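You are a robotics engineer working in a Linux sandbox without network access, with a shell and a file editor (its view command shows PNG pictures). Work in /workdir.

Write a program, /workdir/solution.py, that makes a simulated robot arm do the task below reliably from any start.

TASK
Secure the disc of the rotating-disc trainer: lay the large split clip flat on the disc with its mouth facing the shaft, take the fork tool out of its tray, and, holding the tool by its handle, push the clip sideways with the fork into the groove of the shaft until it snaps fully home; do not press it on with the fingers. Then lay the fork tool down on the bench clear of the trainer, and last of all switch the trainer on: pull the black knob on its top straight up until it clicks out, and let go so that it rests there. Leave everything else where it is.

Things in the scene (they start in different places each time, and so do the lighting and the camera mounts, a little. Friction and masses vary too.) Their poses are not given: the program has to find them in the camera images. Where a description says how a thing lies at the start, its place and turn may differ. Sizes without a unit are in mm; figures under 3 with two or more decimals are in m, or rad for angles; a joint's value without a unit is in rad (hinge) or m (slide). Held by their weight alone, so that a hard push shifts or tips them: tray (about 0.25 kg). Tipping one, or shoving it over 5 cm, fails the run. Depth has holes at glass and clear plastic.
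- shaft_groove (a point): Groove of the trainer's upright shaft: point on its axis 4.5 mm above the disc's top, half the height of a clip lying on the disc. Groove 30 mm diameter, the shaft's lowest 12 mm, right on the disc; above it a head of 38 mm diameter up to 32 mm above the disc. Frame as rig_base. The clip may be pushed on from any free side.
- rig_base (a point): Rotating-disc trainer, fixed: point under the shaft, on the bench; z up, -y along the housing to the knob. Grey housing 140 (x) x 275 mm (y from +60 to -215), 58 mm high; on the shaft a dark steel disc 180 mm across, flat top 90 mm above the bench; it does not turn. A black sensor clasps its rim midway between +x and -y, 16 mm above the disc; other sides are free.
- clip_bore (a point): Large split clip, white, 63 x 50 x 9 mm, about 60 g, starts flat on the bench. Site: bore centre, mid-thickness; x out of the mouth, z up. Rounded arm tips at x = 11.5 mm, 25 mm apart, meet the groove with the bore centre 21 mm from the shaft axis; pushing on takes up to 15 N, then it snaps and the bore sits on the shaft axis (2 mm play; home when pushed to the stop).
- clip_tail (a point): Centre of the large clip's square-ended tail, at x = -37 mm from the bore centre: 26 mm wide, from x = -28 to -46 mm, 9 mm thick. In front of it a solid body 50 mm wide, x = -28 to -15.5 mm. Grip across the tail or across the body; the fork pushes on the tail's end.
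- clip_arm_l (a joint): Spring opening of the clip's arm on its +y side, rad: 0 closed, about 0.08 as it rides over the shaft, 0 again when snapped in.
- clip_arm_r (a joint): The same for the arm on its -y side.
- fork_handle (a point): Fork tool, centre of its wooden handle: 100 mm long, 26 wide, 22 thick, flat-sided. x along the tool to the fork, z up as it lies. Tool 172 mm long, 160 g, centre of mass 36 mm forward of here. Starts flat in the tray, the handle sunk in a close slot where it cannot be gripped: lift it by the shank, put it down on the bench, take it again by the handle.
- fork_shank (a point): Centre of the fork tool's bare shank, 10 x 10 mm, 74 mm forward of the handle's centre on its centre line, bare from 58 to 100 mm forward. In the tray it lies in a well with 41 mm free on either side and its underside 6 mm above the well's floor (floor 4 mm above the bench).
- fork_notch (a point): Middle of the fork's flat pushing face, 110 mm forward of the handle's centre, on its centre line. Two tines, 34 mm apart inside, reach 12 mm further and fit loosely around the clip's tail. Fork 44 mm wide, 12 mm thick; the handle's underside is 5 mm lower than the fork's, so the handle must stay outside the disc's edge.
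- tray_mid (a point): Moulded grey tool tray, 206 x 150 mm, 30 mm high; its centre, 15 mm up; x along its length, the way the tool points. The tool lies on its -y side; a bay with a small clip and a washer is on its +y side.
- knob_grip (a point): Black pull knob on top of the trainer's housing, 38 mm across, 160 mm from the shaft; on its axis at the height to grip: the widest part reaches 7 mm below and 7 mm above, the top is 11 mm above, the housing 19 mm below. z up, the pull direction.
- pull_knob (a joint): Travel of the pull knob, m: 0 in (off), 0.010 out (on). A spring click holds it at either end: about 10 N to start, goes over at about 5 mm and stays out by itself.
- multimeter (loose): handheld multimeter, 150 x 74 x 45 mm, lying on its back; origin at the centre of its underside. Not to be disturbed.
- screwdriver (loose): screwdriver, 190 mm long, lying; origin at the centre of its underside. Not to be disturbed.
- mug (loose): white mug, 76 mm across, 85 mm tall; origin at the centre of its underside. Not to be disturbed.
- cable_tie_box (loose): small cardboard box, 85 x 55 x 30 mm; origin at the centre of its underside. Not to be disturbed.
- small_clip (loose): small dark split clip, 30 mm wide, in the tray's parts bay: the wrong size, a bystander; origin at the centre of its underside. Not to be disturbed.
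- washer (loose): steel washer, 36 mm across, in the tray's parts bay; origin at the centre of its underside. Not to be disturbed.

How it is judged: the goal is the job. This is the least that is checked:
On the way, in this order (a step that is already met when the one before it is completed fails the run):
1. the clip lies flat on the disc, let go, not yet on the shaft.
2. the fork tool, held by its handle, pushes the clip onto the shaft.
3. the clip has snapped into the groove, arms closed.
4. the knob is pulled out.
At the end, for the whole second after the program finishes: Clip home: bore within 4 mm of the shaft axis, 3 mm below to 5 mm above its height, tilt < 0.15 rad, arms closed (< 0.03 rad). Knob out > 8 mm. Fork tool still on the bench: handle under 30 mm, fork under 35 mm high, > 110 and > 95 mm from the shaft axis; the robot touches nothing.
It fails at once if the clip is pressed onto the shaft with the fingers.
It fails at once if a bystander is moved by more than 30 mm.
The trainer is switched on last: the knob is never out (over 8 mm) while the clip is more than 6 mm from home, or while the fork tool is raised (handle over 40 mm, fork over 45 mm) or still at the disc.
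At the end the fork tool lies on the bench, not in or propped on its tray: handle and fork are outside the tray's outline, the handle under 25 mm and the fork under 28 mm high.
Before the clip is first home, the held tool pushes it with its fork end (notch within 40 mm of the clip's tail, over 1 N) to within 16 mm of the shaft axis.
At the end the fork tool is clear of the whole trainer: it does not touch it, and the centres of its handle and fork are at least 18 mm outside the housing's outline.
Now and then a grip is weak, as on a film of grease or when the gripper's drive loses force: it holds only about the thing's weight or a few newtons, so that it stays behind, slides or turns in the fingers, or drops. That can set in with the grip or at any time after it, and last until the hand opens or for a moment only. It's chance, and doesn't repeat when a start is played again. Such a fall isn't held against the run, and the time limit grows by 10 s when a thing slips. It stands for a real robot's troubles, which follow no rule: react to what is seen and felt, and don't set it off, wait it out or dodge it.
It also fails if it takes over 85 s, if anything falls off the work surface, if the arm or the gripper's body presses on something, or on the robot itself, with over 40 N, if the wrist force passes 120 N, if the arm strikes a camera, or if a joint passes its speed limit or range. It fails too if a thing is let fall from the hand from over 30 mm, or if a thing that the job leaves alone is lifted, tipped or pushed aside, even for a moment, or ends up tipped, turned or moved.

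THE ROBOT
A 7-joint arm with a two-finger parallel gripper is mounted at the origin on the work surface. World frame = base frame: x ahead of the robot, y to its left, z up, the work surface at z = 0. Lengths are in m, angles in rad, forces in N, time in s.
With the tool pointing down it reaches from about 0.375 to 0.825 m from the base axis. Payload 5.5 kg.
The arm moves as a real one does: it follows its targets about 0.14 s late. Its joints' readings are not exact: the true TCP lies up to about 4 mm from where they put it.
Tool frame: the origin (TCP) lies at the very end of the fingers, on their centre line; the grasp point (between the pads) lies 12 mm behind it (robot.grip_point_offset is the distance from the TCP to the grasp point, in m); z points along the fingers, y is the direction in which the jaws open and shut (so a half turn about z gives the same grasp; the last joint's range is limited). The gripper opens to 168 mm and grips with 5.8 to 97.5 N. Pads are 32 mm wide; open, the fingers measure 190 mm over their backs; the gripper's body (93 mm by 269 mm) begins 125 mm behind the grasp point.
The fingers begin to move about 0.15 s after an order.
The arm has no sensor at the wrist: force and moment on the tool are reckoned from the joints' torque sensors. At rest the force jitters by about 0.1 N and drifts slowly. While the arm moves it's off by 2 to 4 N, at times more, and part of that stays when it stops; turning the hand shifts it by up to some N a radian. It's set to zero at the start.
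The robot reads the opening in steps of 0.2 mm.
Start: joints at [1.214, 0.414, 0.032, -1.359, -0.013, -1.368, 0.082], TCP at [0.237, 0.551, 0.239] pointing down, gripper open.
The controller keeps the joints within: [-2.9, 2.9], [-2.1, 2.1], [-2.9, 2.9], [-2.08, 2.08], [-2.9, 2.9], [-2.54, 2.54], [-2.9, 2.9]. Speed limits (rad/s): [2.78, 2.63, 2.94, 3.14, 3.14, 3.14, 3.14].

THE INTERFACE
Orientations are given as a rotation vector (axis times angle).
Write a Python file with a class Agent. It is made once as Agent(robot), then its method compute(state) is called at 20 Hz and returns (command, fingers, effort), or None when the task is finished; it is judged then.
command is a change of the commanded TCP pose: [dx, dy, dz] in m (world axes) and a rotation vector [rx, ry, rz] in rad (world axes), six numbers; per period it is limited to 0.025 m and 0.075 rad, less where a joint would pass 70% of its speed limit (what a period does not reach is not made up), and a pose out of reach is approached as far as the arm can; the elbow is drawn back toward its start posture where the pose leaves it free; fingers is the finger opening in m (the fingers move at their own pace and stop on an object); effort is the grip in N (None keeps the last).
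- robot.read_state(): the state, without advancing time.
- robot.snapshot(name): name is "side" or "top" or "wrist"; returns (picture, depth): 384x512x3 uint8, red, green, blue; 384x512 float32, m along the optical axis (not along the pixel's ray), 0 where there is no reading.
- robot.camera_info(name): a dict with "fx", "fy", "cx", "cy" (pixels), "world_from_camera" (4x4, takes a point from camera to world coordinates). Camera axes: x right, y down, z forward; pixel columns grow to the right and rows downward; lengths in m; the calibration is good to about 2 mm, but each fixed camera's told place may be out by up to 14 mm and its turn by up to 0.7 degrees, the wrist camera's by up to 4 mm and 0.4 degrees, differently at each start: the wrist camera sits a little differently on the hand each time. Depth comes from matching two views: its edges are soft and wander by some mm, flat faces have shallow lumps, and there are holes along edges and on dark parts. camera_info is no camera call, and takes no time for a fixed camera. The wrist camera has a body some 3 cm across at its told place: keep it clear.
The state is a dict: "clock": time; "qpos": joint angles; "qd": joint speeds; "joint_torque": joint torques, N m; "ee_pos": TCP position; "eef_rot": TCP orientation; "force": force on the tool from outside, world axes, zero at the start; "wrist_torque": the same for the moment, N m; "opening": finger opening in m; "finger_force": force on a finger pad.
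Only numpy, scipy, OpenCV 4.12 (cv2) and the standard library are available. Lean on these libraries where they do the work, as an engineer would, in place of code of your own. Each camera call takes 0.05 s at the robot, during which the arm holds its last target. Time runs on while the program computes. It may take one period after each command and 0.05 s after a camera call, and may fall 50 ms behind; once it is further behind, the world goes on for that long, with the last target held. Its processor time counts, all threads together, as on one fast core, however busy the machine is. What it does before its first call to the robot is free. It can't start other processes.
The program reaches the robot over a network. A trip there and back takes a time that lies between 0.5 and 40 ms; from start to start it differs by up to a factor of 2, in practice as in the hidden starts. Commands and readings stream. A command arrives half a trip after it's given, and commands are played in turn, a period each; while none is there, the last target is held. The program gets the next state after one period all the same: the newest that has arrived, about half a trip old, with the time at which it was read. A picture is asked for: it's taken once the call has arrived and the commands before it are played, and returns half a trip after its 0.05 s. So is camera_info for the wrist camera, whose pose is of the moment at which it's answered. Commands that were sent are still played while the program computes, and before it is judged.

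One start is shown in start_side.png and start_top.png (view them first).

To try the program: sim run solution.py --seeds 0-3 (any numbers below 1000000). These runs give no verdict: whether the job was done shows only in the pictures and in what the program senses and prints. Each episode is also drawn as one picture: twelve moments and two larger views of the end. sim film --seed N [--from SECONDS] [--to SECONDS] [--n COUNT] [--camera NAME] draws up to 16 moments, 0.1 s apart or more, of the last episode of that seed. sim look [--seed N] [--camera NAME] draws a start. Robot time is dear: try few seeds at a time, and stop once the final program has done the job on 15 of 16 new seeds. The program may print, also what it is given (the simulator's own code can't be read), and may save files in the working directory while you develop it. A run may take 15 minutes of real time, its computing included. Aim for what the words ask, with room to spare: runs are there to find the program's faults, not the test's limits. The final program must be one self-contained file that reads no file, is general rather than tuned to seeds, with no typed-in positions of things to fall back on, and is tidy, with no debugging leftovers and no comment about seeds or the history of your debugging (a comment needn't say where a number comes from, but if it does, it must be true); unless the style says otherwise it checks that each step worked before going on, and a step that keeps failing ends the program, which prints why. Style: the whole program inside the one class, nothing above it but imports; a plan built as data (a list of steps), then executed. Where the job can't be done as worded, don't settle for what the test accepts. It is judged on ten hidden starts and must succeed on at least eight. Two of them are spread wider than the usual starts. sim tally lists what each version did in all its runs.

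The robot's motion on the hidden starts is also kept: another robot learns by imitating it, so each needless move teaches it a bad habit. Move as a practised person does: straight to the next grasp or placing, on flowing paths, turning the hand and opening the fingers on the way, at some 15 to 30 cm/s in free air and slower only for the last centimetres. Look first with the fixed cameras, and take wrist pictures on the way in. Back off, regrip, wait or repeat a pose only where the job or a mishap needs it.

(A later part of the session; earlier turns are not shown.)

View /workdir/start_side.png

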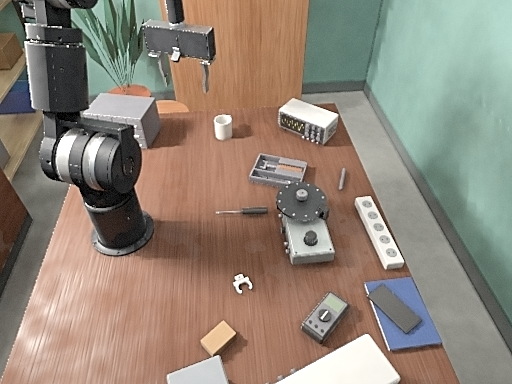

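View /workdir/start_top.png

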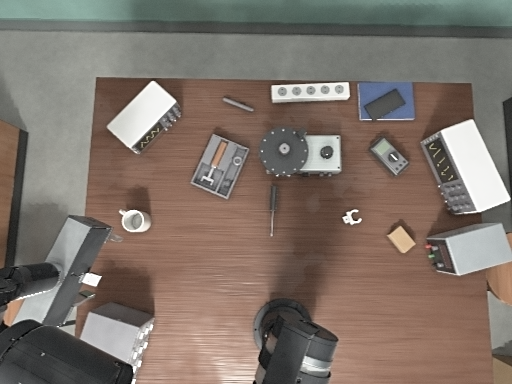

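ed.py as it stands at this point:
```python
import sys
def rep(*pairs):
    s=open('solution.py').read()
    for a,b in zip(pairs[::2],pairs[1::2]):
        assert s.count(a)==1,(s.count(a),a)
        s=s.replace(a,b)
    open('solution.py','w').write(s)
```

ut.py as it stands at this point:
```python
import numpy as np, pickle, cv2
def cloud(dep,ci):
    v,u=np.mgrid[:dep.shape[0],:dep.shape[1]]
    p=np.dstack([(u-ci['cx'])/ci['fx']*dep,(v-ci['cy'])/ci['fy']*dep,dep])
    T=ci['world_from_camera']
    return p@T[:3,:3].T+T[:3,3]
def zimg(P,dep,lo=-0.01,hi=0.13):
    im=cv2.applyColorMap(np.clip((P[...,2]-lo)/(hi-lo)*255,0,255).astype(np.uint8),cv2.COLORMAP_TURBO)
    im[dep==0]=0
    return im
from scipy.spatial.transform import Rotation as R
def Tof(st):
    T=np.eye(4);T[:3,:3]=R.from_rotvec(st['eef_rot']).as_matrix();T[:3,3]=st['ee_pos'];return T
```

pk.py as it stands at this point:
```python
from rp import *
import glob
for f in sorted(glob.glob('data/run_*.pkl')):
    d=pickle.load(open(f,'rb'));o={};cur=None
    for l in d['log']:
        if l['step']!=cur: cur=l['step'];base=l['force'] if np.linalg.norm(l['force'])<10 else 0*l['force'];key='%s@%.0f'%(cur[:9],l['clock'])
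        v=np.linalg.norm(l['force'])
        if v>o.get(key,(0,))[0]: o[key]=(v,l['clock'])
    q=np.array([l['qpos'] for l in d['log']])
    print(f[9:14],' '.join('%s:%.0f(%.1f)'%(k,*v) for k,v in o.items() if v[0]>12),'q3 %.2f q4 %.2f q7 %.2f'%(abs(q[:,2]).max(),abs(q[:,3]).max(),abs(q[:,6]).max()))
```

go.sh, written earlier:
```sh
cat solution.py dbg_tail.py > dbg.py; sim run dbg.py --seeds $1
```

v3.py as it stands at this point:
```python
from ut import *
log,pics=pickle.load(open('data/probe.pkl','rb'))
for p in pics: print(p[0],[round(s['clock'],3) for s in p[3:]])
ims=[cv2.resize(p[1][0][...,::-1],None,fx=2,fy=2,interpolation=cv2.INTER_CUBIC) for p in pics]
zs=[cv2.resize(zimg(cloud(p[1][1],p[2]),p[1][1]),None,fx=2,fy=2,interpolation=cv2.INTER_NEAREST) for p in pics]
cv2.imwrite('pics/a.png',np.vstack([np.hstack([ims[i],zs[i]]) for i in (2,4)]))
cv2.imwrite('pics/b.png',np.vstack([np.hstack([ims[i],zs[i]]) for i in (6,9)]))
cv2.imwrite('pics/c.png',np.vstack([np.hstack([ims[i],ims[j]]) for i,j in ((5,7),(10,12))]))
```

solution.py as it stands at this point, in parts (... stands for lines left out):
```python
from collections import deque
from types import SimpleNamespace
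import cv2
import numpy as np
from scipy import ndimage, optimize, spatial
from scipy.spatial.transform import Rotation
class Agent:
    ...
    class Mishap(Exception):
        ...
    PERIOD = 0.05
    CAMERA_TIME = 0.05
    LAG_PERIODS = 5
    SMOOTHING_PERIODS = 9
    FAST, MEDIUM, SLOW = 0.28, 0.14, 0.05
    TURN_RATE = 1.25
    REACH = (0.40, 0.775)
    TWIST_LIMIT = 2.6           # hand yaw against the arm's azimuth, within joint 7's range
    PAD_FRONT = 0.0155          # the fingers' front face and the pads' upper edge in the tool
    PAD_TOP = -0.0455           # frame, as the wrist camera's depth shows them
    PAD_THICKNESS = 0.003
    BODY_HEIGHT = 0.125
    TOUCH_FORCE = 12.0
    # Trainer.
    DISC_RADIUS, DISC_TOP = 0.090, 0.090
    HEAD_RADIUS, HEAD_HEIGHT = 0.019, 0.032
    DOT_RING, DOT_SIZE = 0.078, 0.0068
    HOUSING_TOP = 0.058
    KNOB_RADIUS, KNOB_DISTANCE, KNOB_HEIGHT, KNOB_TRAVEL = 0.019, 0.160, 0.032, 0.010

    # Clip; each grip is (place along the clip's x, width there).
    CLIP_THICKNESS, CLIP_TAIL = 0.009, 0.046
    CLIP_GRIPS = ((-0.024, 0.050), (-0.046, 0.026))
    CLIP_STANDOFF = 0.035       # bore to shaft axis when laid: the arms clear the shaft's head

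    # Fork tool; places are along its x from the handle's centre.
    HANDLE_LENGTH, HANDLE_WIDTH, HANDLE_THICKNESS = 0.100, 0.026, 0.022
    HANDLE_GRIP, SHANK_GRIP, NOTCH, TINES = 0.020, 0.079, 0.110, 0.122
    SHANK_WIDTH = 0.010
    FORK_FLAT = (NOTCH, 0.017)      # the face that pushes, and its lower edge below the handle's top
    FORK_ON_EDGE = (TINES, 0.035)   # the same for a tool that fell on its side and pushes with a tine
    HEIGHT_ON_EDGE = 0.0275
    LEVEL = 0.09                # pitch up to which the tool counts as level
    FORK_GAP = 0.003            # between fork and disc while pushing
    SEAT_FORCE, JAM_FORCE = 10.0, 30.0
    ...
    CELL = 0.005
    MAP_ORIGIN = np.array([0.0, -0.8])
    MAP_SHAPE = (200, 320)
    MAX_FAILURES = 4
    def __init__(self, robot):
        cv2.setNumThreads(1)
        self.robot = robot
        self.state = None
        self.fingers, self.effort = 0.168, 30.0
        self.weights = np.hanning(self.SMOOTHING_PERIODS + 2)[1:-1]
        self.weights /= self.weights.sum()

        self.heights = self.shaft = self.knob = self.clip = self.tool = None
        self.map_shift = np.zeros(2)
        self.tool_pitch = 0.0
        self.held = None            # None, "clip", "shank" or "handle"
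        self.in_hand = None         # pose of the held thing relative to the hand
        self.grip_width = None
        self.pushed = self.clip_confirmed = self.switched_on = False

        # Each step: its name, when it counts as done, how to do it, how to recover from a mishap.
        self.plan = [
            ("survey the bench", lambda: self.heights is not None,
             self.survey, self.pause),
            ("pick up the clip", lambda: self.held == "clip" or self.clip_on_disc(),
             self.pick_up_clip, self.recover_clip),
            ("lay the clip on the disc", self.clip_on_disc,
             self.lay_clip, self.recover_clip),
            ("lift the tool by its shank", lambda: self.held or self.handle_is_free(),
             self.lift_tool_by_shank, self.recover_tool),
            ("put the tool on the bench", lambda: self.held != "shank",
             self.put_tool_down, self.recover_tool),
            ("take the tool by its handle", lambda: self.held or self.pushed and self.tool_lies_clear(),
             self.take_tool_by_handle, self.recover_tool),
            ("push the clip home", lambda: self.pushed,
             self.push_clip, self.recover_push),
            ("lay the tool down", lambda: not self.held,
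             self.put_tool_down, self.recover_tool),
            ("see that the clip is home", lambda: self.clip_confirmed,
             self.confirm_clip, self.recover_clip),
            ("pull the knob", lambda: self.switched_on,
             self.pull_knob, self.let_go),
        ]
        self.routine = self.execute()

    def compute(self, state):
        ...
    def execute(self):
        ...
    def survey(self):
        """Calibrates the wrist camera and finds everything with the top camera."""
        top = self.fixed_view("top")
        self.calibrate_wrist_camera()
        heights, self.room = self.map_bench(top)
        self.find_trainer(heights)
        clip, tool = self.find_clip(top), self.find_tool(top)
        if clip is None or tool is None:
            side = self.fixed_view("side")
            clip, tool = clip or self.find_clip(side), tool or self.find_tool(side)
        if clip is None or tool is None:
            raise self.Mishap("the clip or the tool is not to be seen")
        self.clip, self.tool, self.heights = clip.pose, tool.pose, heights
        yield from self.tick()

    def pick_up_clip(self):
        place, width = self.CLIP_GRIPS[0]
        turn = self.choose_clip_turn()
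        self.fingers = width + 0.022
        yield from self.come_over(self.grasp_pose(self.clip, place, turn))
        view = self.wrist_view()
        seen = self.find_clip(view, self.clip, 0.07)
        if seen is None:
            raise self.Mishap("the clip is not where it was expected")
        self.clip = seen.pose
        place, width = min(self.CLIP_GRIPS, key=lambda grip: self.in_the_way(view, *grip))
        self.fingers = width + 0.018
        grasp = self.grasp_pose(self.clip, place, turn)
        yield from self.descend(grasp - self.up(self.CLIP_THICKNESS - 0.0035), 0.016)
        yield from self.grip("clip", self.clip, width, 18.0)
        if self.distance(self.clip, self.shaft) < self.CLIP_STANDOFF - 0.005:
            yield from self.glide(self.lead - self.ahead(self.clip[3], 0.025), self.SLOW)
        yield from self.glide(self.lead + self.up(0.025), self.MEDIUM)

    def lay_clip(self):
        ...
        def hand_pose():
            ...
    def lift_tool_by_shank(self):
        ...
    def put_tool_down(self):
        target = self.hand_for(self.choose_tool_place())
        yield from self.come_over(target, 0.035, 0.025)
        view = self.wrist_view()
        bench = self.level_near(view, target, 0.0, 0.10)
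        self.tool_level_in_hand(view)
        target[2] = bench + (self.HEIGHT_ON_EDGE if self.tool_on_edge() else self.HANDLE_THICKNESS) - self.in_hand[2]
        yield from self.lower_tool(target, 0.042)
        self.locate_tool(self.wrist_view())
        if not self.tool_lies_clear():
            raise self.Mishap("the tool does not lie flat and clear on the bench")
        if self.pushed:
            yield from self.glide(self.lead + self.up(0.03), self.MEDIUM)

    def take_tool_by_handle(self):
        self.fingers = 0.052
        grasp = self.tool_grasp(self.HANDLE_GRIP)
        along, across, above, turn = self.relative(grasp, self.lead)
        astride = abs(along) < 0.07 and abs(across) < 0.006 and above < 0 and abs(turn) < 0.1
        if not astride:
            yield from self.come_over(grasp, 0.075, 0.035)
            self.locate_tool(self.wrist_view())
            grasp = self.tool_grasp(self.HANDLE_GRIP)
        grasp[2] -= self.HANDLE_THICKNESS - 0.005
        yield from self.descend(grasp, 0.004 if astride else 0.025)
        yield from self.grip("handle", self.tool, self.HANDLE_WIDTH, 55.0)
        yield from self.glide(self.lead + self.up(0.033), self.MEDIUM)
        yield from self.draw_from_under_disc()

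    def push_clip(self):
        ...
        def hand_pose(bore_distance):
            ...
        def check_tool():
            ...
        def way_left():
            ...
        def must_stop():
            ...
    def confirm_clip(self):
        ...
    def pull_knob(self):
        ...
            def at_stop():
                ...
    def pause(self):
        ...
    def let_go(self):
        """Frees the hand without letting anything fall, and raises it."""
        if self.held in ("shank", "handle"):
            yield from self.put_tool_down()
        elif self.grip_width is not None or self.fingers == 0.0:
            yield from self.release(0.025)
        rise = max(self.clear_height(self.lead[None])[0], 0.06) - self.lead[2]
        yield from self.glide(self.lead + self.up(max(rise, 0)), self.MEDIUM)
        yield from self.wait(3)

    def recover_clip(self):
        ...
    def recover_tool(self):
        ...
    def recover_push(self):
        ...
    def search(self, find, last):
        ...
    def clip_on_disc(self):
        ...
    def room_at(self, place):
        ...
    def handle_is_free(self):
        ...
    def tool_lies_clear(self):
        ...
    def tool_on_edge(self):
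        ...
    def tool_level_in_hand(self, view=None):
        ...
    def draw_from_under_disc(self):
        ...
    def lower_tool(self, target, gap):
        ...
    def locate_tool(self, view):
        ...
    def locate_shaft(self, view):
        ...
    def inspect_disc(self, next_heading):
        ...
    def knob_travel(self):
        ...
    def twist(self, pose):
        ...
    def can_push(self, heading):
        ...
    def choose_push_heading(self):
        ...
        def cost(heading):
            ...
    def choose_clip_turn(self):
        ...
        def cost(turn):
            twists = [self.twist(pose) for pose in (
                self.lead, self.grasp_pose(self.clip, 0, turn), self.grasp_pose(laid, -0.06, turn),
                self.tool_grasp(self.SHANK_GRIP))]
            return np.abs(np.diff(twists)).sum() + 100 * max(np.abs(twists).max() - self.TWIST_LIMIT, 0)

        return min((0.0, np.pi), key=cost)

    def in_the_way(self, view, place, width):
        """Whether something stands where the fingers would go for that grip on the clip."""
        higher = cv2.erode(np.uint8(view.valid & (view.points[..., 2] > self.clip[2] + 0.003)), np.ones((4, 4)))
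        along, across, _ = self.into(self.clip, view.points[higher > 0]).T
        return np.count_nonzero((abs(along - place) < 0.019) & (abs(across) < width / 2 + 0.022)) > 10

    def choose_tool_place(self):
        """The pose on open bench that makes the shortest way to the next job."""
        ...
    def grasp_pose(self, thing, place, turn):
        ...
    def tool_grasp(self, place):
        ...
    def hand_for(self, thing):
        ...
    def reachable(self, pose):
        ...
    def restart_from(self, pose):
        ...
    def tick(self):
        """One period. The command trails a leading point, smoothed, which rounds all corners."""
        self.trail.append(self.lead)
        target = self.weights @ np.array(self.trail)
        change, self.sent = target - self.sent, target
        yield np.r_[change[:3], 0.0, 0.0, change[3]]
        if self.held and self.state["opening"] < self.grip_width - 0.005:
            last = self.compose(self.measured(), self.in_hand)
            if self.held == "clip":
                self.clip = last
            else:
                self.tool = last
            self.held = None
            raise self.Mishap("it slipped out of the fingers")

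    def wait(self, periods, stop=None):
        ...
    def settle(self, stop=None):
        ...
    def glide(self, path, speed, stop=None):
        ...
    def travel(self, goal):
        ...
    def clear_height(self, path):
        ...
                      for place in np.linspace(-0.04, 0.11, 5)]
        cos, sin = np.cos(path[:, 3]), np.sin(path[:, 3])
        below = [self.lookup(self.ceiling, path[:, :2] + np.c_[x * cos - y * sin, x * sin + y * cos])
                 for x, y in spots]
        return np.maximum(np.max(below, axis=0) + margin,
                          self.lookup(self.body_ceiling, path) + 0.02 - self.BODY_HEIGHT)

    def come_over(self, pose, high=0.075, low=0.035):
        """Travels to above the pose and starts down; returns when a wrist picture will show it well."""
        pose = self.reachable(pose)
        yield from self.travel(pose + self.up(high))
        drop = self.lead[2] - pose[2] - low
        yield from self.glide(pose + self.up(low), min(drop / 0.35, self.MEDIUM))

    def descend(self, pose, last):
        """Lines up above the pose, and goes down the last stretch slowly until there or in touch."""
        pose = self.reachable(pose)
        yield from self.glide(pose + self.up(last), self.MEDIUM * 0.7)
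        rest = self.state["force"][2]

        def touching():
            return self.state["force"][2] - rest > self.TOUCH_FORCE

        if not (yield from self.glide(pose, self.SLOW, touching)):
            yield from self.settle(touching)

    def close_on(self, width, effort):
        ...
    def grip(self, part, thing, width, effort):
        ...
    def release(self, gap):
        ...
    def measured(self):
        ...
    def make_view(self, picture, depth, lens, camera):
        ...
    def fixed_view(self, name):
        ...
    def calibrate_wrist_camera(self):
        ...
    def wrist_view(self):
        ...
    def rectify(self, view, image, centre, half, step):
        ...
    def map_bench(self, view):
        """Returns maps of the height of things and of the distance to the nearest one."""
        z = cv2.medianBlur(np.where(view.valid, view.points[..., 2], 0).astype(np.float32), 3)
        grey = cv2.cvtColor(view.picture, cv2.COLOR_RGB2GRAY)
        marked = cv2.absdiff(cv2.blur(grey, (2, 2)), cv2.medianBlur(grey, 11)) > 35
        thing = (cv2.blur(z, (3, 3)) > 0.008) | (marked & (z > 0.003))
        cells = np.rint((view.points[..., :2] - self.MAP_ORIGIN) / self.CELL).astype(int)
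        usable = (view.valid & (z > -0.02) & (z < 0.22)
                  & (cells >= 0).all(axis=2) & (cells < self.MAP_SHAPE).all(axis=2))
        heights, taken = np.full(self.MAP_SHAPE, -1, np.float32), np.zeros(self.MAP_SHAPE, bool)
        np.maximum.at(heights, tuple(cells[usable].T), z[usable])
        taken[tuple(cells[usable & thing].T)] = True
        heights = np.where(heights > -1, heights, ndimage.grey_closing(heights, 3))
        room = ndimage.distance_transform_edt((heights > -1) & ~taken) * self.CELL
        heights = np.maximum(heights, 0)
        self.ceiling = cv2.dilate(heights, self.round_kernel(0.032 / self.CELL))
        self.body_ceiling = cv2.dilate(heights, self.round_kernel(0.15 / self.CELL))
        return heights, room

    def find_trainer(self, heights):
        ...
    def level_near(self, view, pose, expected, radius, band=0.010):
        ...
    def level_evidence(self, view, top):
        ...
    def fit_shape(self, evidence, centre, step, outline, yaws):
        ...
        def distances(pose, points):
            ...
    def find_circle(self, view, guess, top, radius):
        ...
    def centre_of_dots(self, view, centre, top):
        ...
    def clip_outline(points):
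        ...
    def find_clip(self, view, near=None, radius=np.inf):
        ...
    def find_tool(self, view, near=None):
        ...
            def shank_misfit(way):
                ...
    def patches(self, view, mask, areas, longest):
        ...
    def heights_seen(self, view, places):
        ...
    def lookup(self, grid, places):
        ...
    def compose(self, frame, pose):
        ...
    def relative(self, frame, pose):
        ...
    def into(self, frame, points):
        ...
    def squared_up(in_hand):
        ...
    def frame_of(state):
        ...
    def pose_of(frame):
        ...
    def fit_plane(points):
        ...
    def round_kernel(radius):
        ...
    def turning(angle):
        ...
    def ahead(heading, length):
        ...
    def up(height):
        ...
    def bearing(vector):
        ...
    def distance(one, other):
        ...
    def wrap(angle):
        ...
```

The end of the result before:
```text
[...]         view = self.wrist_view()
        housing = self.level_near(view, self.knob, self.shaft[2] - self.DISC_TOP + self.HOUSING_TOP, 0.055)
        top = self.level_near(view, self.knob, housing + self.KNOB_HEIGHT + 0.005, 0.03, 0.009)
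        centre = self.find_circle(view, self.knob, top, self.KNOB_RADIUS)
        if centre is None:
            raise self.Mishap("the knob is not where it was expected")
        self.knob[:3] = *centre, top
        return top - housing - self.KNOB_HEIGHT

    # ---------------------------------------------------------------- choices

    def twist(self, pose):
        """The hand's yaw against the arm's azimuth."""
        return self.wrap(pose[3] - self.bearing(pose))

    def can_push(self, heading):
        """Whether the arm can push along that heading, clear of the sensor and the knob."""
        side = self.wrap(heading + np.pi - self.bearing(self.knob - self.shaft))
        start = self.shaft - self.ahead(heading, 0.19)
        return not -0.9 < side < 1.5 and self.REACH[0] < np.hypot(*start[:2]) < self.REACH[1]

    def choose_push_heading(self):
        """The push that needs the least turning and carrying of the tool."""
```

```bash
cd /workdir; cat > e1.py <<'E'
from ed import rep
rep('''            last = self.compose(self.measured(), self.in_hand)
            if self.held == "clip":
                self.clip = last
            else:
                self.tool = last
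            self.held = None
            raise self.Mishap("it slipped out of the fingers")
''','''            yield from self.report_slip()

    def report_slip(self):
        """Notes where the held thing slipped, and feels whether some part of it is still caught."""
        part, self.held = self.held, None
        last = self.compose(self.measured(), self.in_hand)
        if part == "clip":
            self.clip = last
        else:
            self.tool = last
        yield from self.wait(7)
        self.grip_width = self.state["opening"]
        if self.grip_width > 0.004:
            self.held = part
        raise self.Mishap("it slid in the fingers" if self.held else "it slipped out of the fingers")
''',
'''        elif self.grip_width is not None or self.fingers == 0.0:
            yield from self.release(0.025)
        rise = max(self.clear_height(self.lead[None])[0], 0.06) - self.lead[2]
        yield from self.glide(self.lead + self.up(max(rise, 0)), self.MEDIUM)
        yield from self.wait(3)
''','''        elif self.fingers == 0.0:
            yield from self.release(0.025)
        rise = max(self.clear_height(self.lead[None])[0], 0.06) - self.lead[2]
        if rise > 0:
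            yield from self.glide(self.lead + self.up(rise), self.MEDIUM)
            yield from self.wait(3)
''',
'''        usable = (view.valid & (z > -0.02) & (z < 0.22)
''','''        own_hand = (z > 0.10) & (np.linalg.norm(view.points[..., :2] - self.state["ee_pos"][:2], axis=2) < 0.14)
        usable = (view.valid & (z > -0.02) & (z < 0.22) & ~own_hand
''',
'''        """Returns maps of the height of things and of the distance to the nearest one."""
''','''        """Maps the room round each spot and the heights that fingers and gripper body must clear.
        Returns the plain height map."""
''',
"        room = ndimage.distance","        self.room = ndimage.distance","        return heights, room\n","        return heights\n",
'''        heights, self.room = self.map_bench(top)
        self.find_trainer(heights)
''','''        self.find_trainer(self.map_bench(top))
''',
"self.clip, self.tool, self.heights = clip.pose, tool.pose, heights","self.clip, self.tool = clip.pose, tool.pose",
"lambda: self.heights is not None","lambda: self.tool is not None",
'''        self.heights = self.shaft = self.knob = self.clip = self.tool = None
        self.map_shift = np.zeros(2)
''','''        self.lead = self.trail = self.sent = None
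        self.lens = self.mount = None
        self.room = self.ceiling = self.body_ceiling = None
        self.map_shift = np.zeros(2)    # from where the top camera sees things to where they are
        self.shaft = self.knob = self.clip = self.tool = None
''',
'''        target[2] = bench + (self.HEIGHT_ON_EDGE if self.tool_on_edge() else self.HANDLE_THICKNESS) - self.in_hand[2]
''','''        height = self.HEIGHT_ON_EDGE if self.tool_on_edge() else self.HANDLE_THICKNESS
        target[2] = bench + height - self.in_hand[2]
''')
E
python3 e1.py; mv data/run_* old/; mkdir -p st; cat > probe.py <<'E'
import pickle
class Agent:
    def __init__(s, robot): s.r=robot
    def compute(s, st):
        d={'st':st}
        for n in ('top','side','wrist'): d[n]=(s.r.snapshot(n), s.r.camera_info(n))
        pickle.dump(d,open('st/%05d.pkl'%(int(abs(d['top'][1]['world_from_camera'][0,3])*1e7)%100000),'wb'))
        print('%05d'%(int(abs(d['top'][1]['world_from_camera'][0,3])*1e7)%100000))
E
sim run probe.py --seeds 100-139 > probe.out; cat > off2.py <<'E'
from ut import *
import re
from solution import Agent
np.set_printoptions(precision=3,suppress=True,linewidth=200)
class Fake:
    def __init__(s,d): s.d=d
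    def camera_info(s,n): return s.d[n][1]
    def snapshot(s,n): return s.d[n][0]
    def read_state(s): return s.d['st']
ims=[]
for seed,tag in re.findall(r'seed (\d+): ran.*?printed:\s+(\d+)',open('probe.out').read(),re.S):
    d=pickle.load(open(f'st/{tag}.pkl','rb'));a=Agent(Fake(d));a.compute(d['st'])
    if a.tool is None: print(seed,'FAIL');continue
    v=a.fixed_view('top');c=a.find_clip(v);t=a.find_tool(v)
    h=a.choose_push_heading();turn=a.choose_clip_turn();clip=a.clip.copy()
    a.lead=a.tool_grasp(a.SHANK_GRIP);a.in_hand=a.squared_up(a.relative(a.lead,a.tool));a.held='shank';a.clip=np.r_[a.shaft[:3],h]
    p=a.choose_tool_place();room=min(a.lookup(a.room,p+a.ahead(p[3],s)) for s in np.linspace(-.03,.105,6))
    print(seed,'shaft',a.shaft[:2],'rig %4.0f'%np.degrees(a.bearing(a.knob-a.shaft)),'clip',clip[:2],'%.2f'%(c.confirmed if c else -1),'body %.2f'%a.lookup(a.body_ceiling,clip),'tool',a.tool[:2],'%4.0f'%np.degrees(a.tool[3]%(2*np.pi)),'%.3f'%(t.misfit if t else -1),'push %4.0f'%np.degrees(h),'place',p[:2],'%4.0f room %.3f'%(np.degrees(p[3]%(2*np.pi)),room),'clear %.3f'%a.clear_height(a.lead[None])[0])
    im=v.picture[...,::-1].copy()
    def px(q):
        l=(q[:3]-v.camera[:3,3])@v.camera[:3,:3];return int(l[0]/l[2]*v.lens['fx']+v.lens['cx']),int(l[1]/l[2]*v.lens['fy']+v.lens['cy'])
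    for q,b,f,col in((clip,-.04,.04,(0,0,255)),(a.tool,-.05,.12,(0,255,0)),(p,-.05,.12,(255,255,0)),(a.clip,-.2,0,(255,0,255))): cv2.arrowedLine(im,px(q+a.ahead(q[3],b)),px(q+a.ahead(q[3],f)),col,1)
    cv2.circle(im,px(a.knob),3,(0,255,255));im=im[80:290,100:450];cv2.putText(im,seed,(2,14),0,.5,(0,255,255),2);ims.append(im)
while len(ims)%5: ims.append(ims[0]*0)
cv2.imwrite('pics/a.png',np.vstack([np.hstack(ims[i:i+5]) for i in range(0,len(ims),5)]))
E
python3 off2.py
```

View /workdir/pics/a.png

```text
100 shaft [0.64 0.  ] rig  -96 clip [ 0.492 -0.156] 0.94 body 0.09 tool [0.578 0.352]  198 0.012 push -100 place [0.67 0.21]  213 room 0.060 clear 0.060
101 shaft [ 0.635 -0.01 ] rig  -83 clip [ 0.461 -0.238] 0.93 body 0.06 tool [0.527 0.403]  160 0.015 push  -95 place [0.63 0.27]  205 room 0.061 clear 0.061
102 shaft [0.61  0.015] rig  -89 clip [ 0.475 -0.186] 0.94 body 0.09 tool [0.595 0.365]  174 0.006 push -105 place [0.67 0.21]  204 room 0.060 clear 0.087
103 shaft [ 0.615 -0.015] rig  -79 clip [ 0.467 -0.262] 0.93 body 0.06 tool [0.557 0.433]  173 0.008 push -105 place [0.64 0.28]  203 room 0.061 clear 0.061
104 shaft [0.635 0.025] rig  -92 clip [ 0.403 -0.239] 0.94 body 0.03 tool [0.44  0.359]  195 0.015 push  -80 place [0.58 0.25]  225 room 0.060 clear 0.061
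105 shaft [0.635 0.055] rig  -86 clip [ 0.365 -0.28 ] 0.93 body 0.03 tool [0.56  0.345]  195 0.008 push  -90 place [0.52 0.16]  210 room 0.061 clear 0.061
106 shaft [ 0.645 -0.05 ] rig  -89 clip [ 0.489 -0.393] 0.94 body 0.04 tool [0.568 0.325]  161 0.012 push -100 place [0.67 0.2 ]  221 room 0.061 clear 0.063
107 shaft [ 0.63  -0.005] rig  -83 clip [ 0.504 -0.19 ] 0.93 body 0.09 tool [0.467 0.295]  195 0.008 push  -80 place [0.61 0.19]  225 room 0.063 clear 0.061
108 shaft [0.65 0.01] rig  -90 clip [ 0.529 -0.108] 0.93 body 0.09 tool [0.649 0.283]  169 0.011 push -100 place [0.64 0.43]  184 room 0.060 clear 0.062
109 shaft [0.63  0.025] rig  -90 clip [ 0.538 -0.373] 0.93 body 0.05 tool [0.424 0.37 ]  204 0.011 push  -80 place [0.56 0.25]  234 room 0.064 clear 0.063
110 shaft [0.63  0.005] rig  -86 clip [ 0.462 -0.274] 0.92 body 0.06 tool [0.568 0.28 ]  198 0.015 push  -90 place [0.73 0.25]  258 room 0.060 clear 0.061
111 shaft [ 0.615 -0.04 ] rig  -84 clip [ 0.475 -0.298] 0.94 body 0.06 tool [0.65  0.279]  170 0.011 push -110 place [0.67 0.11]  170 room 0.060 clear 0.062
112 shaft [0.6  0.04] rig  -96 clip [ 0.471 -0.253] 0.92 body 0.06 tool [0.49  0.352]  175 0.018 push  -85 place [0.63 0.28]  235 room 0.060 clear 0.061
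113 shaft [ 0.61  -0.025] rig  -83 clip [ 0.378 -0.324] 0.92 body 0.03 tool [0.606 0.331]  177 0.011 push -105 place [0.66 0.17]  192 room 0.060 clear 0.061
114 shaft [ 0.625 -0.04 ] rig  -82 clip [ 0.428 -0.212] 0.93 body 0.06 tool [0.598 0.312]  170 0.012 push -105 place [0.7  0.17]  215 room 0.060 clear 0.061
115 shaft [0.62 0.02] rig  -81 clip [ 0.483 -0.219] 0.93 body 0.06 tool [0.624 0.334]  184 0.009 push -105 place [0.58 0.17]  184 room 0.060 clear 0.062
116 shaft [0.61  0.045] rig  -78 clip [ 0.376 -0.314] 0.95 body 0.03 tool [0.584 0.261]  153 0.011 push  -90 place [0.66 0.41]  183 room 0.060 clear 0.062
117 shaft [ 0.64  -0.025] rig  -90 clip [ 0.41  -0.231] 0.93 body 0.01 tool [0.528 0.346]  199 0.013 push  -95 place [0.62 0.2 ]  214 room 0.060 clear 0.060
118 shaft [0.64  0.045] rig  -92 clip [ 0.418 -0.281] 0.93 body 0.03 tool [0.654 0.294]  206 0.011 push -105 place [0.61 0.43]  221 room 0.060 clear 0.061
119 shaft [0.645 0.03 ] rig  -92 clip [ 0.497 -0.392] 0.94 body 0.04 tool [0.479 0.287]  152 0.010 push  -70 place [0.61 0.25]  242 room 0.060 clear 0.062
120 shaft [ 0.635 -0.035] rig  -83 clip [ 0.473 -0.172] 0.94 body 0.09 tool [0.575 0.305]  164 0.009 push  -95 place [0.68 0.19]  224 room 0.060 clear 0.061
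121 shaft [ 0.615 -0.02 ] rig  -85 clip [ 0.509 -0.366] 0.91 body 0.05 tool [0.553 0.28 ]  161 0.005 push  -95 place [0.69 0.23]  236 room 0.060 clear 0.061
122 shaft [ 0.635 -0.035] rig  -93 clip [ 0.521 -0.323] 0.94 body 0.07 tool [0.516 0.214]  170 0.014 push  -75 place [0.67 0.21]  245 room 0.060 clear 0.062
123 shaft [ 0.635 -0.03 ] rig  -93 clip [ 0.429 -0.352] 0.94 body 0.03 tool [0.414 0.324]  182 0.012 push  -80 place [0.55 0.22]  227 room 0.060 clear 0.062
124 shaft [0.645 0.025] rig  -82 clip [ 0.384 -0.269] 0.93 body 0.03 tool [0.539 0.261]  197 0.012 push  -75 place [0.69 0.29]  272 room 0.060 clear 0.060
125 shaft [0.64 0.  ] rig  -93 clip [ 0.48  -0.419] 0.92 body 0.04 tool [0.557 0.373]  173 0.015 push  -95 place [0.67 0.24]  218 room 0.063 clear 0.061
126 shaft [0.615 0.045] rig  -78 clip [ 0.458 -0.207] 0.94 body 0.06 tool [0.433 0.376]  186 0.007 push  -80 place [0.56 0.27]  231 room 0.060 clear 0.062
127 shaft [0.575 0.   ] rig  -79 clip [ 0.43  -0.291] 0.92 body 0.06 tool [0.538 0.387]  196 0.012 push -105 place [0.6  0.23]  211 room 0.060 clear 0.063
128 shaft [ 0.635 -0.005] rig  -87 clip [ 0.492 -0.041] 0.93 body 0.12 tool [0.556 0.397]  202 0.010 push -100 place [0.64 0.25]  217 room 0.060 clear 0.061
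129 shaft [ 0.615 -0.015] rig  -77 clip [ 0.42  -0.176] 0.92 body 0.04 tool [0.504 0.447]  173 0.009 push -100 place [0.6 0.3]  203 room 0.060 clear 0.089
130 shaft [ 0.63 -0.04] rig  -89 clip [ 0.374 -0.213] 0.94 body 0.03 tool [0.488 0.294]  169 0.009 push  -85 place [0.61 0.19]  229 room 0.060 clear 0.060
131 shaft [0.625 0.   ] rig  -93 clip [ 0.431 -0.43 ] 0.91 body 0.13 tool [0.444 0.32 ]  183 0.012 push  -80 place [0.58 0.24]  243 room 0.060 clear 0.063
132 shaft [0.61 0.02] rig  -79 clip [ 0.507 -0.34 ] 0.89 body 0.05 tool [0.544 0.255]  191 0.014 push  -85 place [0.54 0.4 ]  206 room 0.060 clear 0.060
133 shaft [0.655 0.01 ] rig  -85 clip [ 0.372 -0.241] 0.93 body 0.01 tool [0.546 0.28 ]  207 0.013 push  -80 place [0.72 0.28]  267 room 0.065 clear 0.063
134 shaft [ 0.64  -0.005] rig  -80 clip [ 0.464 -0.306] 0.93 body 0.03 tool [0.434 0.304]  202 0.012 push  -75 place [0.59 0.22]  247 room 0.061 clear 0.061
135 shaft [ 0.625 -0.02 ] rig  -76 clip [ 0.434 -0.374] 0.93 body 0.03 tool [0.422 0.379]  208 0.012 push  -85 place [0.55 0.26]  223 room 0.064 clear 0.061
136 shaft [ 0.61  -0.035] rig  -89 clip [ 0.473 -0.239] 0.94 body 0.09 tool [0.462 0.331]  174 0.009 push  -90 place [0.59 0.21]  219 room 0.060 clear 0.060
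137 shaft [ 0.625 -0.02 ] rig  -83 clip [ 0.403 -0.111] 0.93 body 0.04 tool [0.428 0.266]  169 0.016 push  -75 place [0.57 0.23]  244 room 0.061 clear 0.062
138 shaft [0.63  0.025] rig  -78 clip [ 0.463 -0.275] 0.94 body 0.03 tool [0.568 0.358]  160 0.011 push  -95 place [0.68 0.27]  235 room 0.060 clear 0.062
139 shaft [0.63  0.005] rig  -94 clip [ 0.427 -0.186] 0.93 body 0.06 tool [0.53  0.381]  162 0.011 push  -95 place [0.63 0.26]  222 room 0.060 clear 0.094
```

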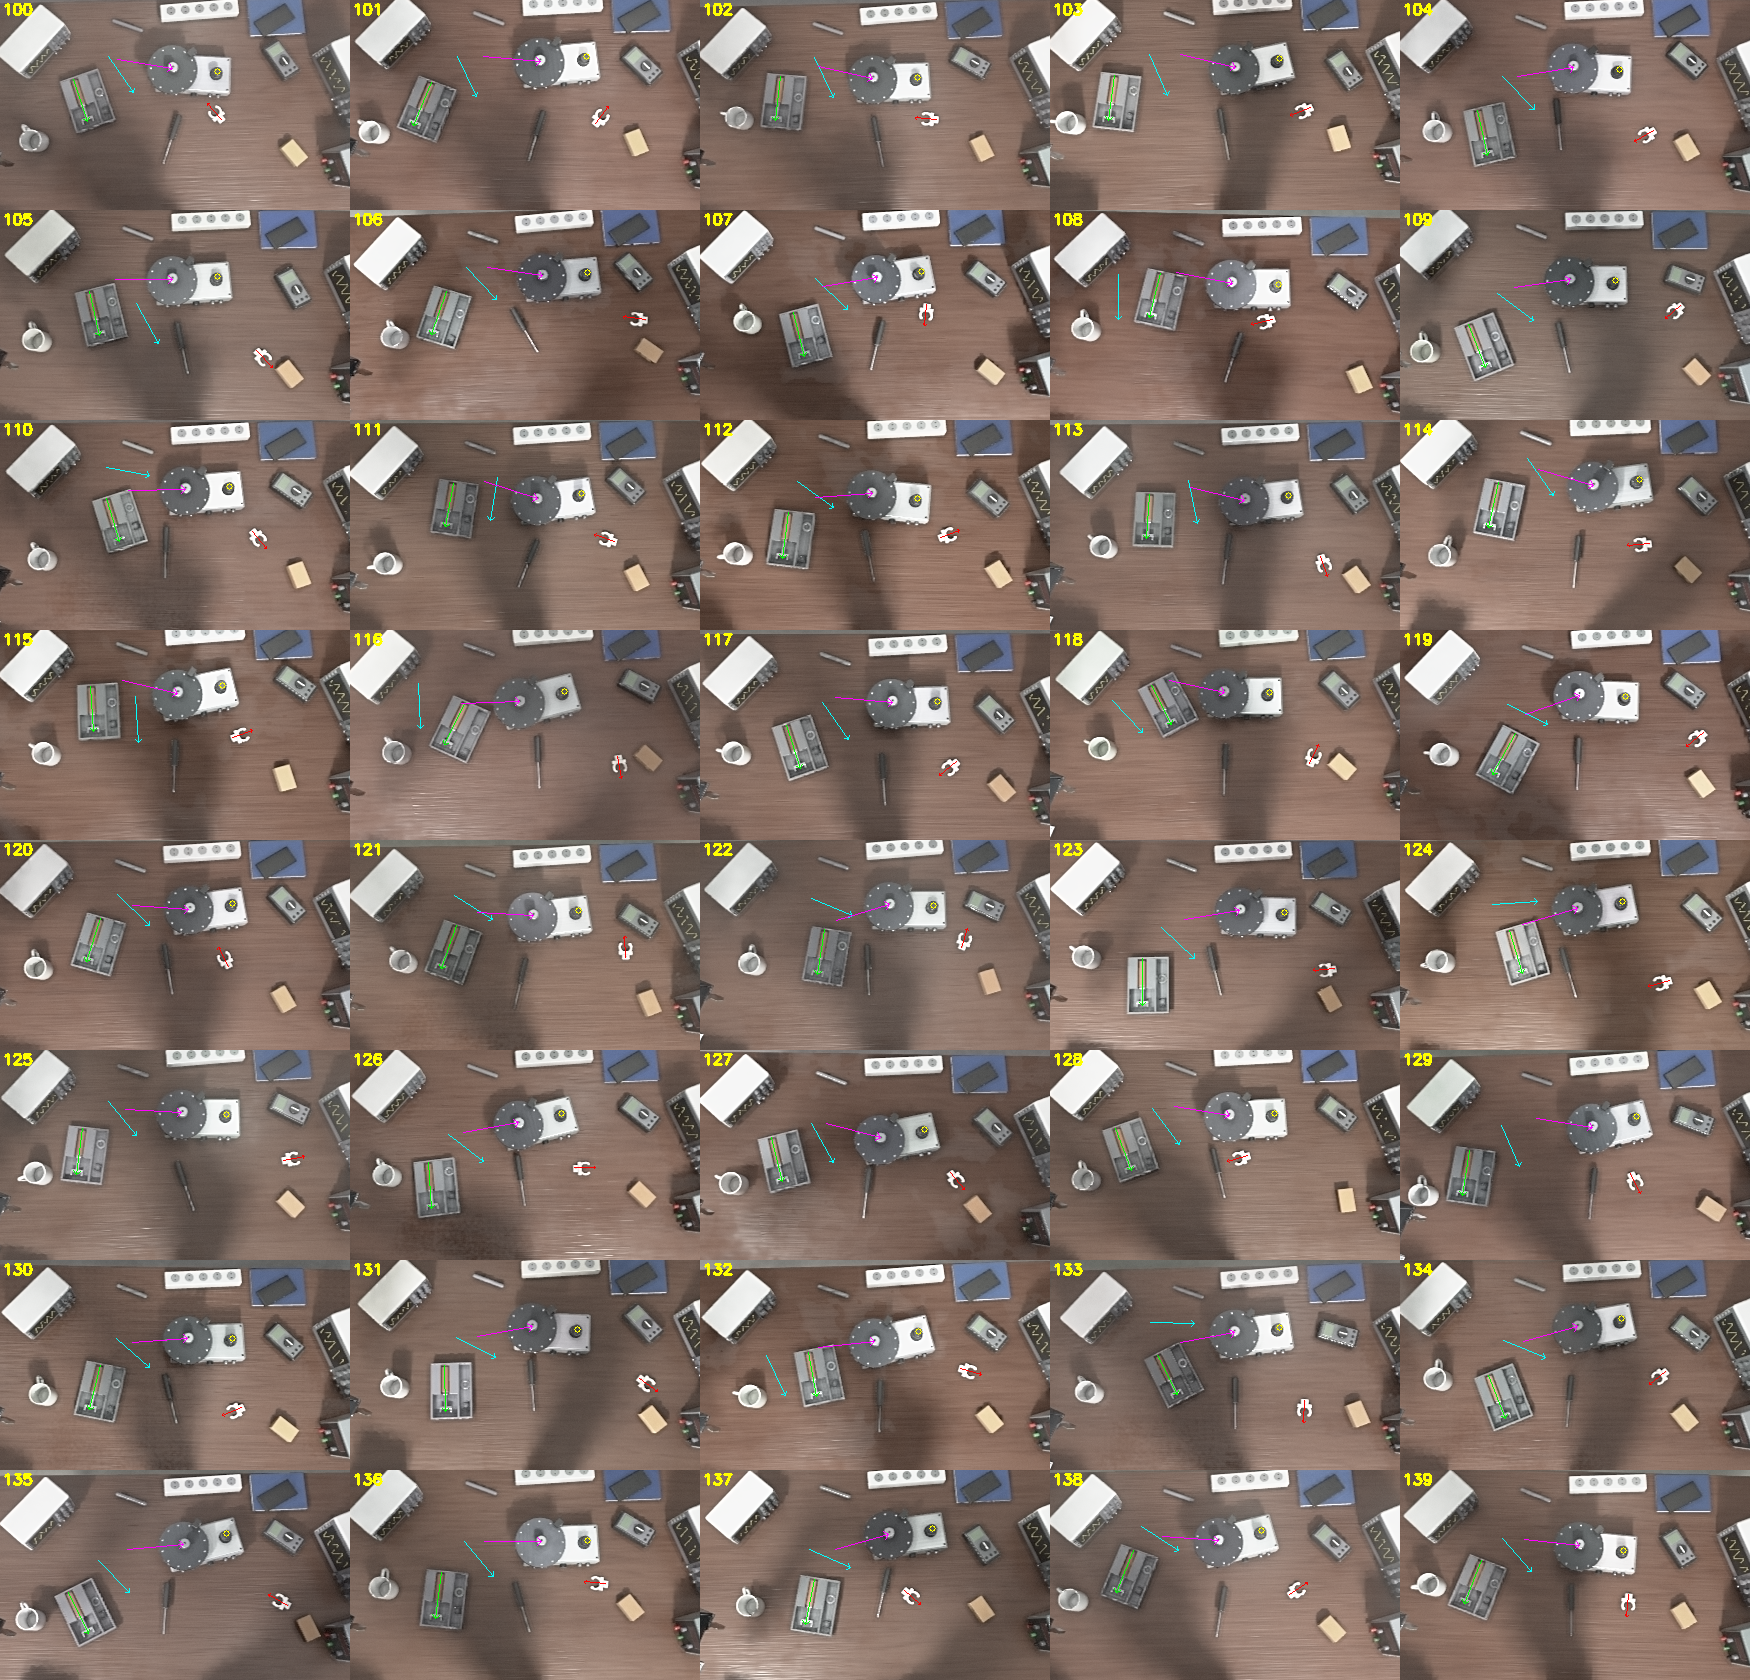

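```bash
cd /workdir; cat > e1.py <<'E'
from ed import rep
rep('''    # Clip; each grip is (place along the clip's x, width there).''','''    # Clip; each grip is (place along the clip's x, width there, opening on the way in), the best first.''',
"((-0.024, 0.050), (-0.046, 0.026))","((-0.024, 0.050, 0.068), (-0.024, 0.050, 0.059), (-0.046, 0.026, 0.038))",
'''        place, width = self.CLIP_GRIPS[0]
        turn = self.choose_clip_turn()
        self.fingers = width + 0.022
''','''        place, width, self.fingers = self.CLIP_GRIPS[0]
        turn = self.choose_clip_turn()
''',
'''        place, width = min(self.CLIP_GRIPS, key=lambda grip: self.in_the_way(view, *grip))
        self.fingers = width + 0.018
''','''        place, width, self.fingers = self.choose_clip_grip(view)
''',
'''    def in_the_way(self, view, place, width):
        """Whether something stands where the fingers would go for that grip on the clip."""
''','''    def choose_clip_grip(self, view):
        """The grip with the least standing where the fingers go; they are thicker higher up."""
''',
'''        along, across, _ = self.into(self.clip, view.points[higher > 0]).T
        return np.count_nonzero((abs(along - place) < 0.019) & (abs(across) < width / 2 + 0.022)) > 10
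''','''        along, across, above = self.into(self.clip, view.points[higher > 0]).T
        aside = abs(across) - np.where(above > 0.035, 0.024, 0.016)
        return min(self.CLIP_GRIPS, key=lambda grip: np.count_nonzero(
            (abs(along - grip[0]) < 0.021) & (aside < grip[2] / 2)) // 10)
''',
'''        yield from self.travel(pose + self.up(high))
        drop = self.lead[2] - pose[2] - low
        yield from self.glide(pose + self.up(low), min(drop / 0.35, self.MEDIUM))
''','''        yield from self.travel(pose + self.up(high))
        pose[2] = min(max(pose[2] + low, self.skim_height(pose)), self.lead[2] - 0.01)
        yield from self.glide(pose, min((self.lead[2] - pose[2]) / 0.35, self.MEDIUM))
''',
'''        yield from self.glide(pose + self.up(last), self.MEDIUM * 0.7)
        rest = self.state["force"][2]

        def touching():
            return self.state["force"][2] - rest > self.TOUCH_FORCE

        if not (yield from self.glide(pose, self.SLOW, touching)):
            yield from self.settle(touching)
''','''        near = pose + self.up(last)
        lined_up = near + self.up(max(min(self.skim_height(pose), self.lead[2] - 0.005) - near[2], 0))
        rest = self.state["force"][2]

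        def touching():
            return self.state["force"][2] - rest > self.TOUCH_FORCE

        if not ((yield from self.glide([lined_up, near], self.MEDIUM * 0.7, touching))
                or (yield from self.glide(pose, self.SLOW, touching))):
            yield from self.settle(touching)
''',
'''    def come_over(''','''    def skim_height(self, pose):
        """The TCP's height at which the hand only just clears what is round that pose."""
        return self.clear_height(pose[None])[0] - 0.02

    def come_over(''',
"0.004 if astride else 0.025","0.0 if astride else 0.025")
E
python3 e1.py; sh go.sh 105,108,116,118,121,128,131,137 | grep -v drawn; python3 pk.py; grep -H -E "gripped 0.0[24].* err" data/run_*.txt | awk -F: '{print $1,$2}' | awk '$2<8' | cut -c1-90
```

```text
seed 105: ran (33.24 s, 0.38 s of it while the program computed)
  peaks (forces smoothed over 0.04 s; joint_speed as a share of its limit): {'wrist_N': 17.13, 'joint_speed': 0.49}
  printed:
    Done after 31.9 s.
    tag 10647
seed 108: ran (34.83 s, 0.57 s of it while the program computed)
  peaks (forces smoothed over 0.04 s; joint_speed as a share of its limit): {'wrist_N': 30.74, 'joint_speed': 0.45}
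  printed:
    Done after 33.5 s.
    tag 37939
seed 116: ran (34.05 s, 0.39 s of it while the program computed)
  peaks (forces smoothed over 0.04 s; joint_speed as a share of its limit): {'wrist_N': 24.33, 'joint_speed': 0.44}
  printed:
    Done after 32.7 s.
    tag 15804
seed 118: ran (40.57 s, 0.5 s of it while the program computed)
  peaks (forces smoothed over 0.04 s; joint_speed as a share of its limit): {'wrist_N': 32.33, 'joint_speed': 0.43}
  printed:
    16.3 s, lift the tool by its shank: the tool turned in the fingers
    Done after 39.2 s.
    tag 72951
seed 121: ran (33.95 s, 0.64 s of it while the program computed)
  peaks (forces smoothed over 0.04 s; joint_speed as a share of its limit): {'wrist_N': 24.84, 'joint_speed': 0.47}
  printed:
    Done after 32.6 s.
    tag 62011
seed 128: ran (33.57 s, 0.64 s of it while the program computed)
  peaks (forces smoothed over 0.04 s; joint_speed as a share of its limit): {'wrist_N': 20.48, 'joint_speed': 0.42}
  printed:
    Done after 32.2 s.
    tag 39211
seed 131: ran (34.39 s, 0.49 s of it while the program computed)
  peaks (forces smoothed over 0.04 s; joint_speed as a share of its limit): {'wrist_N': 26.68, 'joint_speed': 0.45}
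  printed:
    Done after 33.0 s.
    tag 44444
seed 137: ran (32.56 s, 0.44 s of it while the program computed)
  peaks (forces smoothed over 0.04 s; joint_speed as a share of its limit): {'wrist_N': 34.54, 'joint_speed': 0.48}
  printed:
    Done after 31.2 s.
    tag 76503
8 run
10647 pick up t@1:18(5.9) lay the c@6:19(5.9) push the @19:18(22.7) pull the @27:17(30.1) q3 0.42 q4 1.91 q7 1.67
15804 push the @19:22(23.2) pull the @28:24(30.8) q3 0.65 q4 1.82 q7 2.26
37939 push the @19:17(23.9) pull the @29:31(31.7) q3 0.48 q4 2.00 q7 2.11
39211 push the @19:18(22.9) pull the @27:22(30.4) q3 0.51 q4 1.84 q7 1.58
44444 push the @20:18(23.8) pull the @28:28(31.2) q3 0.54 q4 1.98 q7 1.93
62011 lay the c@6:21(9.6) push the @19:17(22.6) pull the @28:25(30.8) q3 0.42 q4 1.85 q7 1.74
72951 lay the c@6:20(9.3) push the @25:16(28.8) pull the @34:33(37.3) q3 0.49 q4 1.94 q7 1.99
76503 pick up t@1:18(5.5) push the @18:21(22.1) pull the @26:36(29.4) q3 0.67 q4 2.02 q7 2.04
data/run_10647.txt 5.74 gripped 0.0494 [-0.0248  0.      0.0054 -3.1416] err [ 0.0003  0.0
data/run_15804.txt 6.21 gripped 0.0494 [0.0243 0.     0.0049 0.    ] err [0.0003 0.0002 0.
data/run_37939.txt 5.81 gripped 0.0256 [-0.0458  0.      0.0052  3.1416] err [0.     0.000
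data/run_39211.txt 5.41 gripped 0.0496 [-0.0238  0.      0.0052 -3.1416] err [ 0.      0.0
data/run_44444.txt 6.24 gripped 0.0494 [0.0243 0.     0.005  0.    ] err [0.0001 0.0003 0.
data/run_62011.txt 6.28 gripped 0.0496 [0.024  0.     0.0052 0.    ] err [ 0.0001  0.0003 
data/run_72951.txt 5.74 gripped 0.0496 [0.0243 0.     0.0055 0.    ] err [-0.0002  0.0004 
data/run_76503.txt 5.45 gripped 0.0496 [0.0247 0.     0.0054 0.    ] err [ 0.0002  0.0008
```

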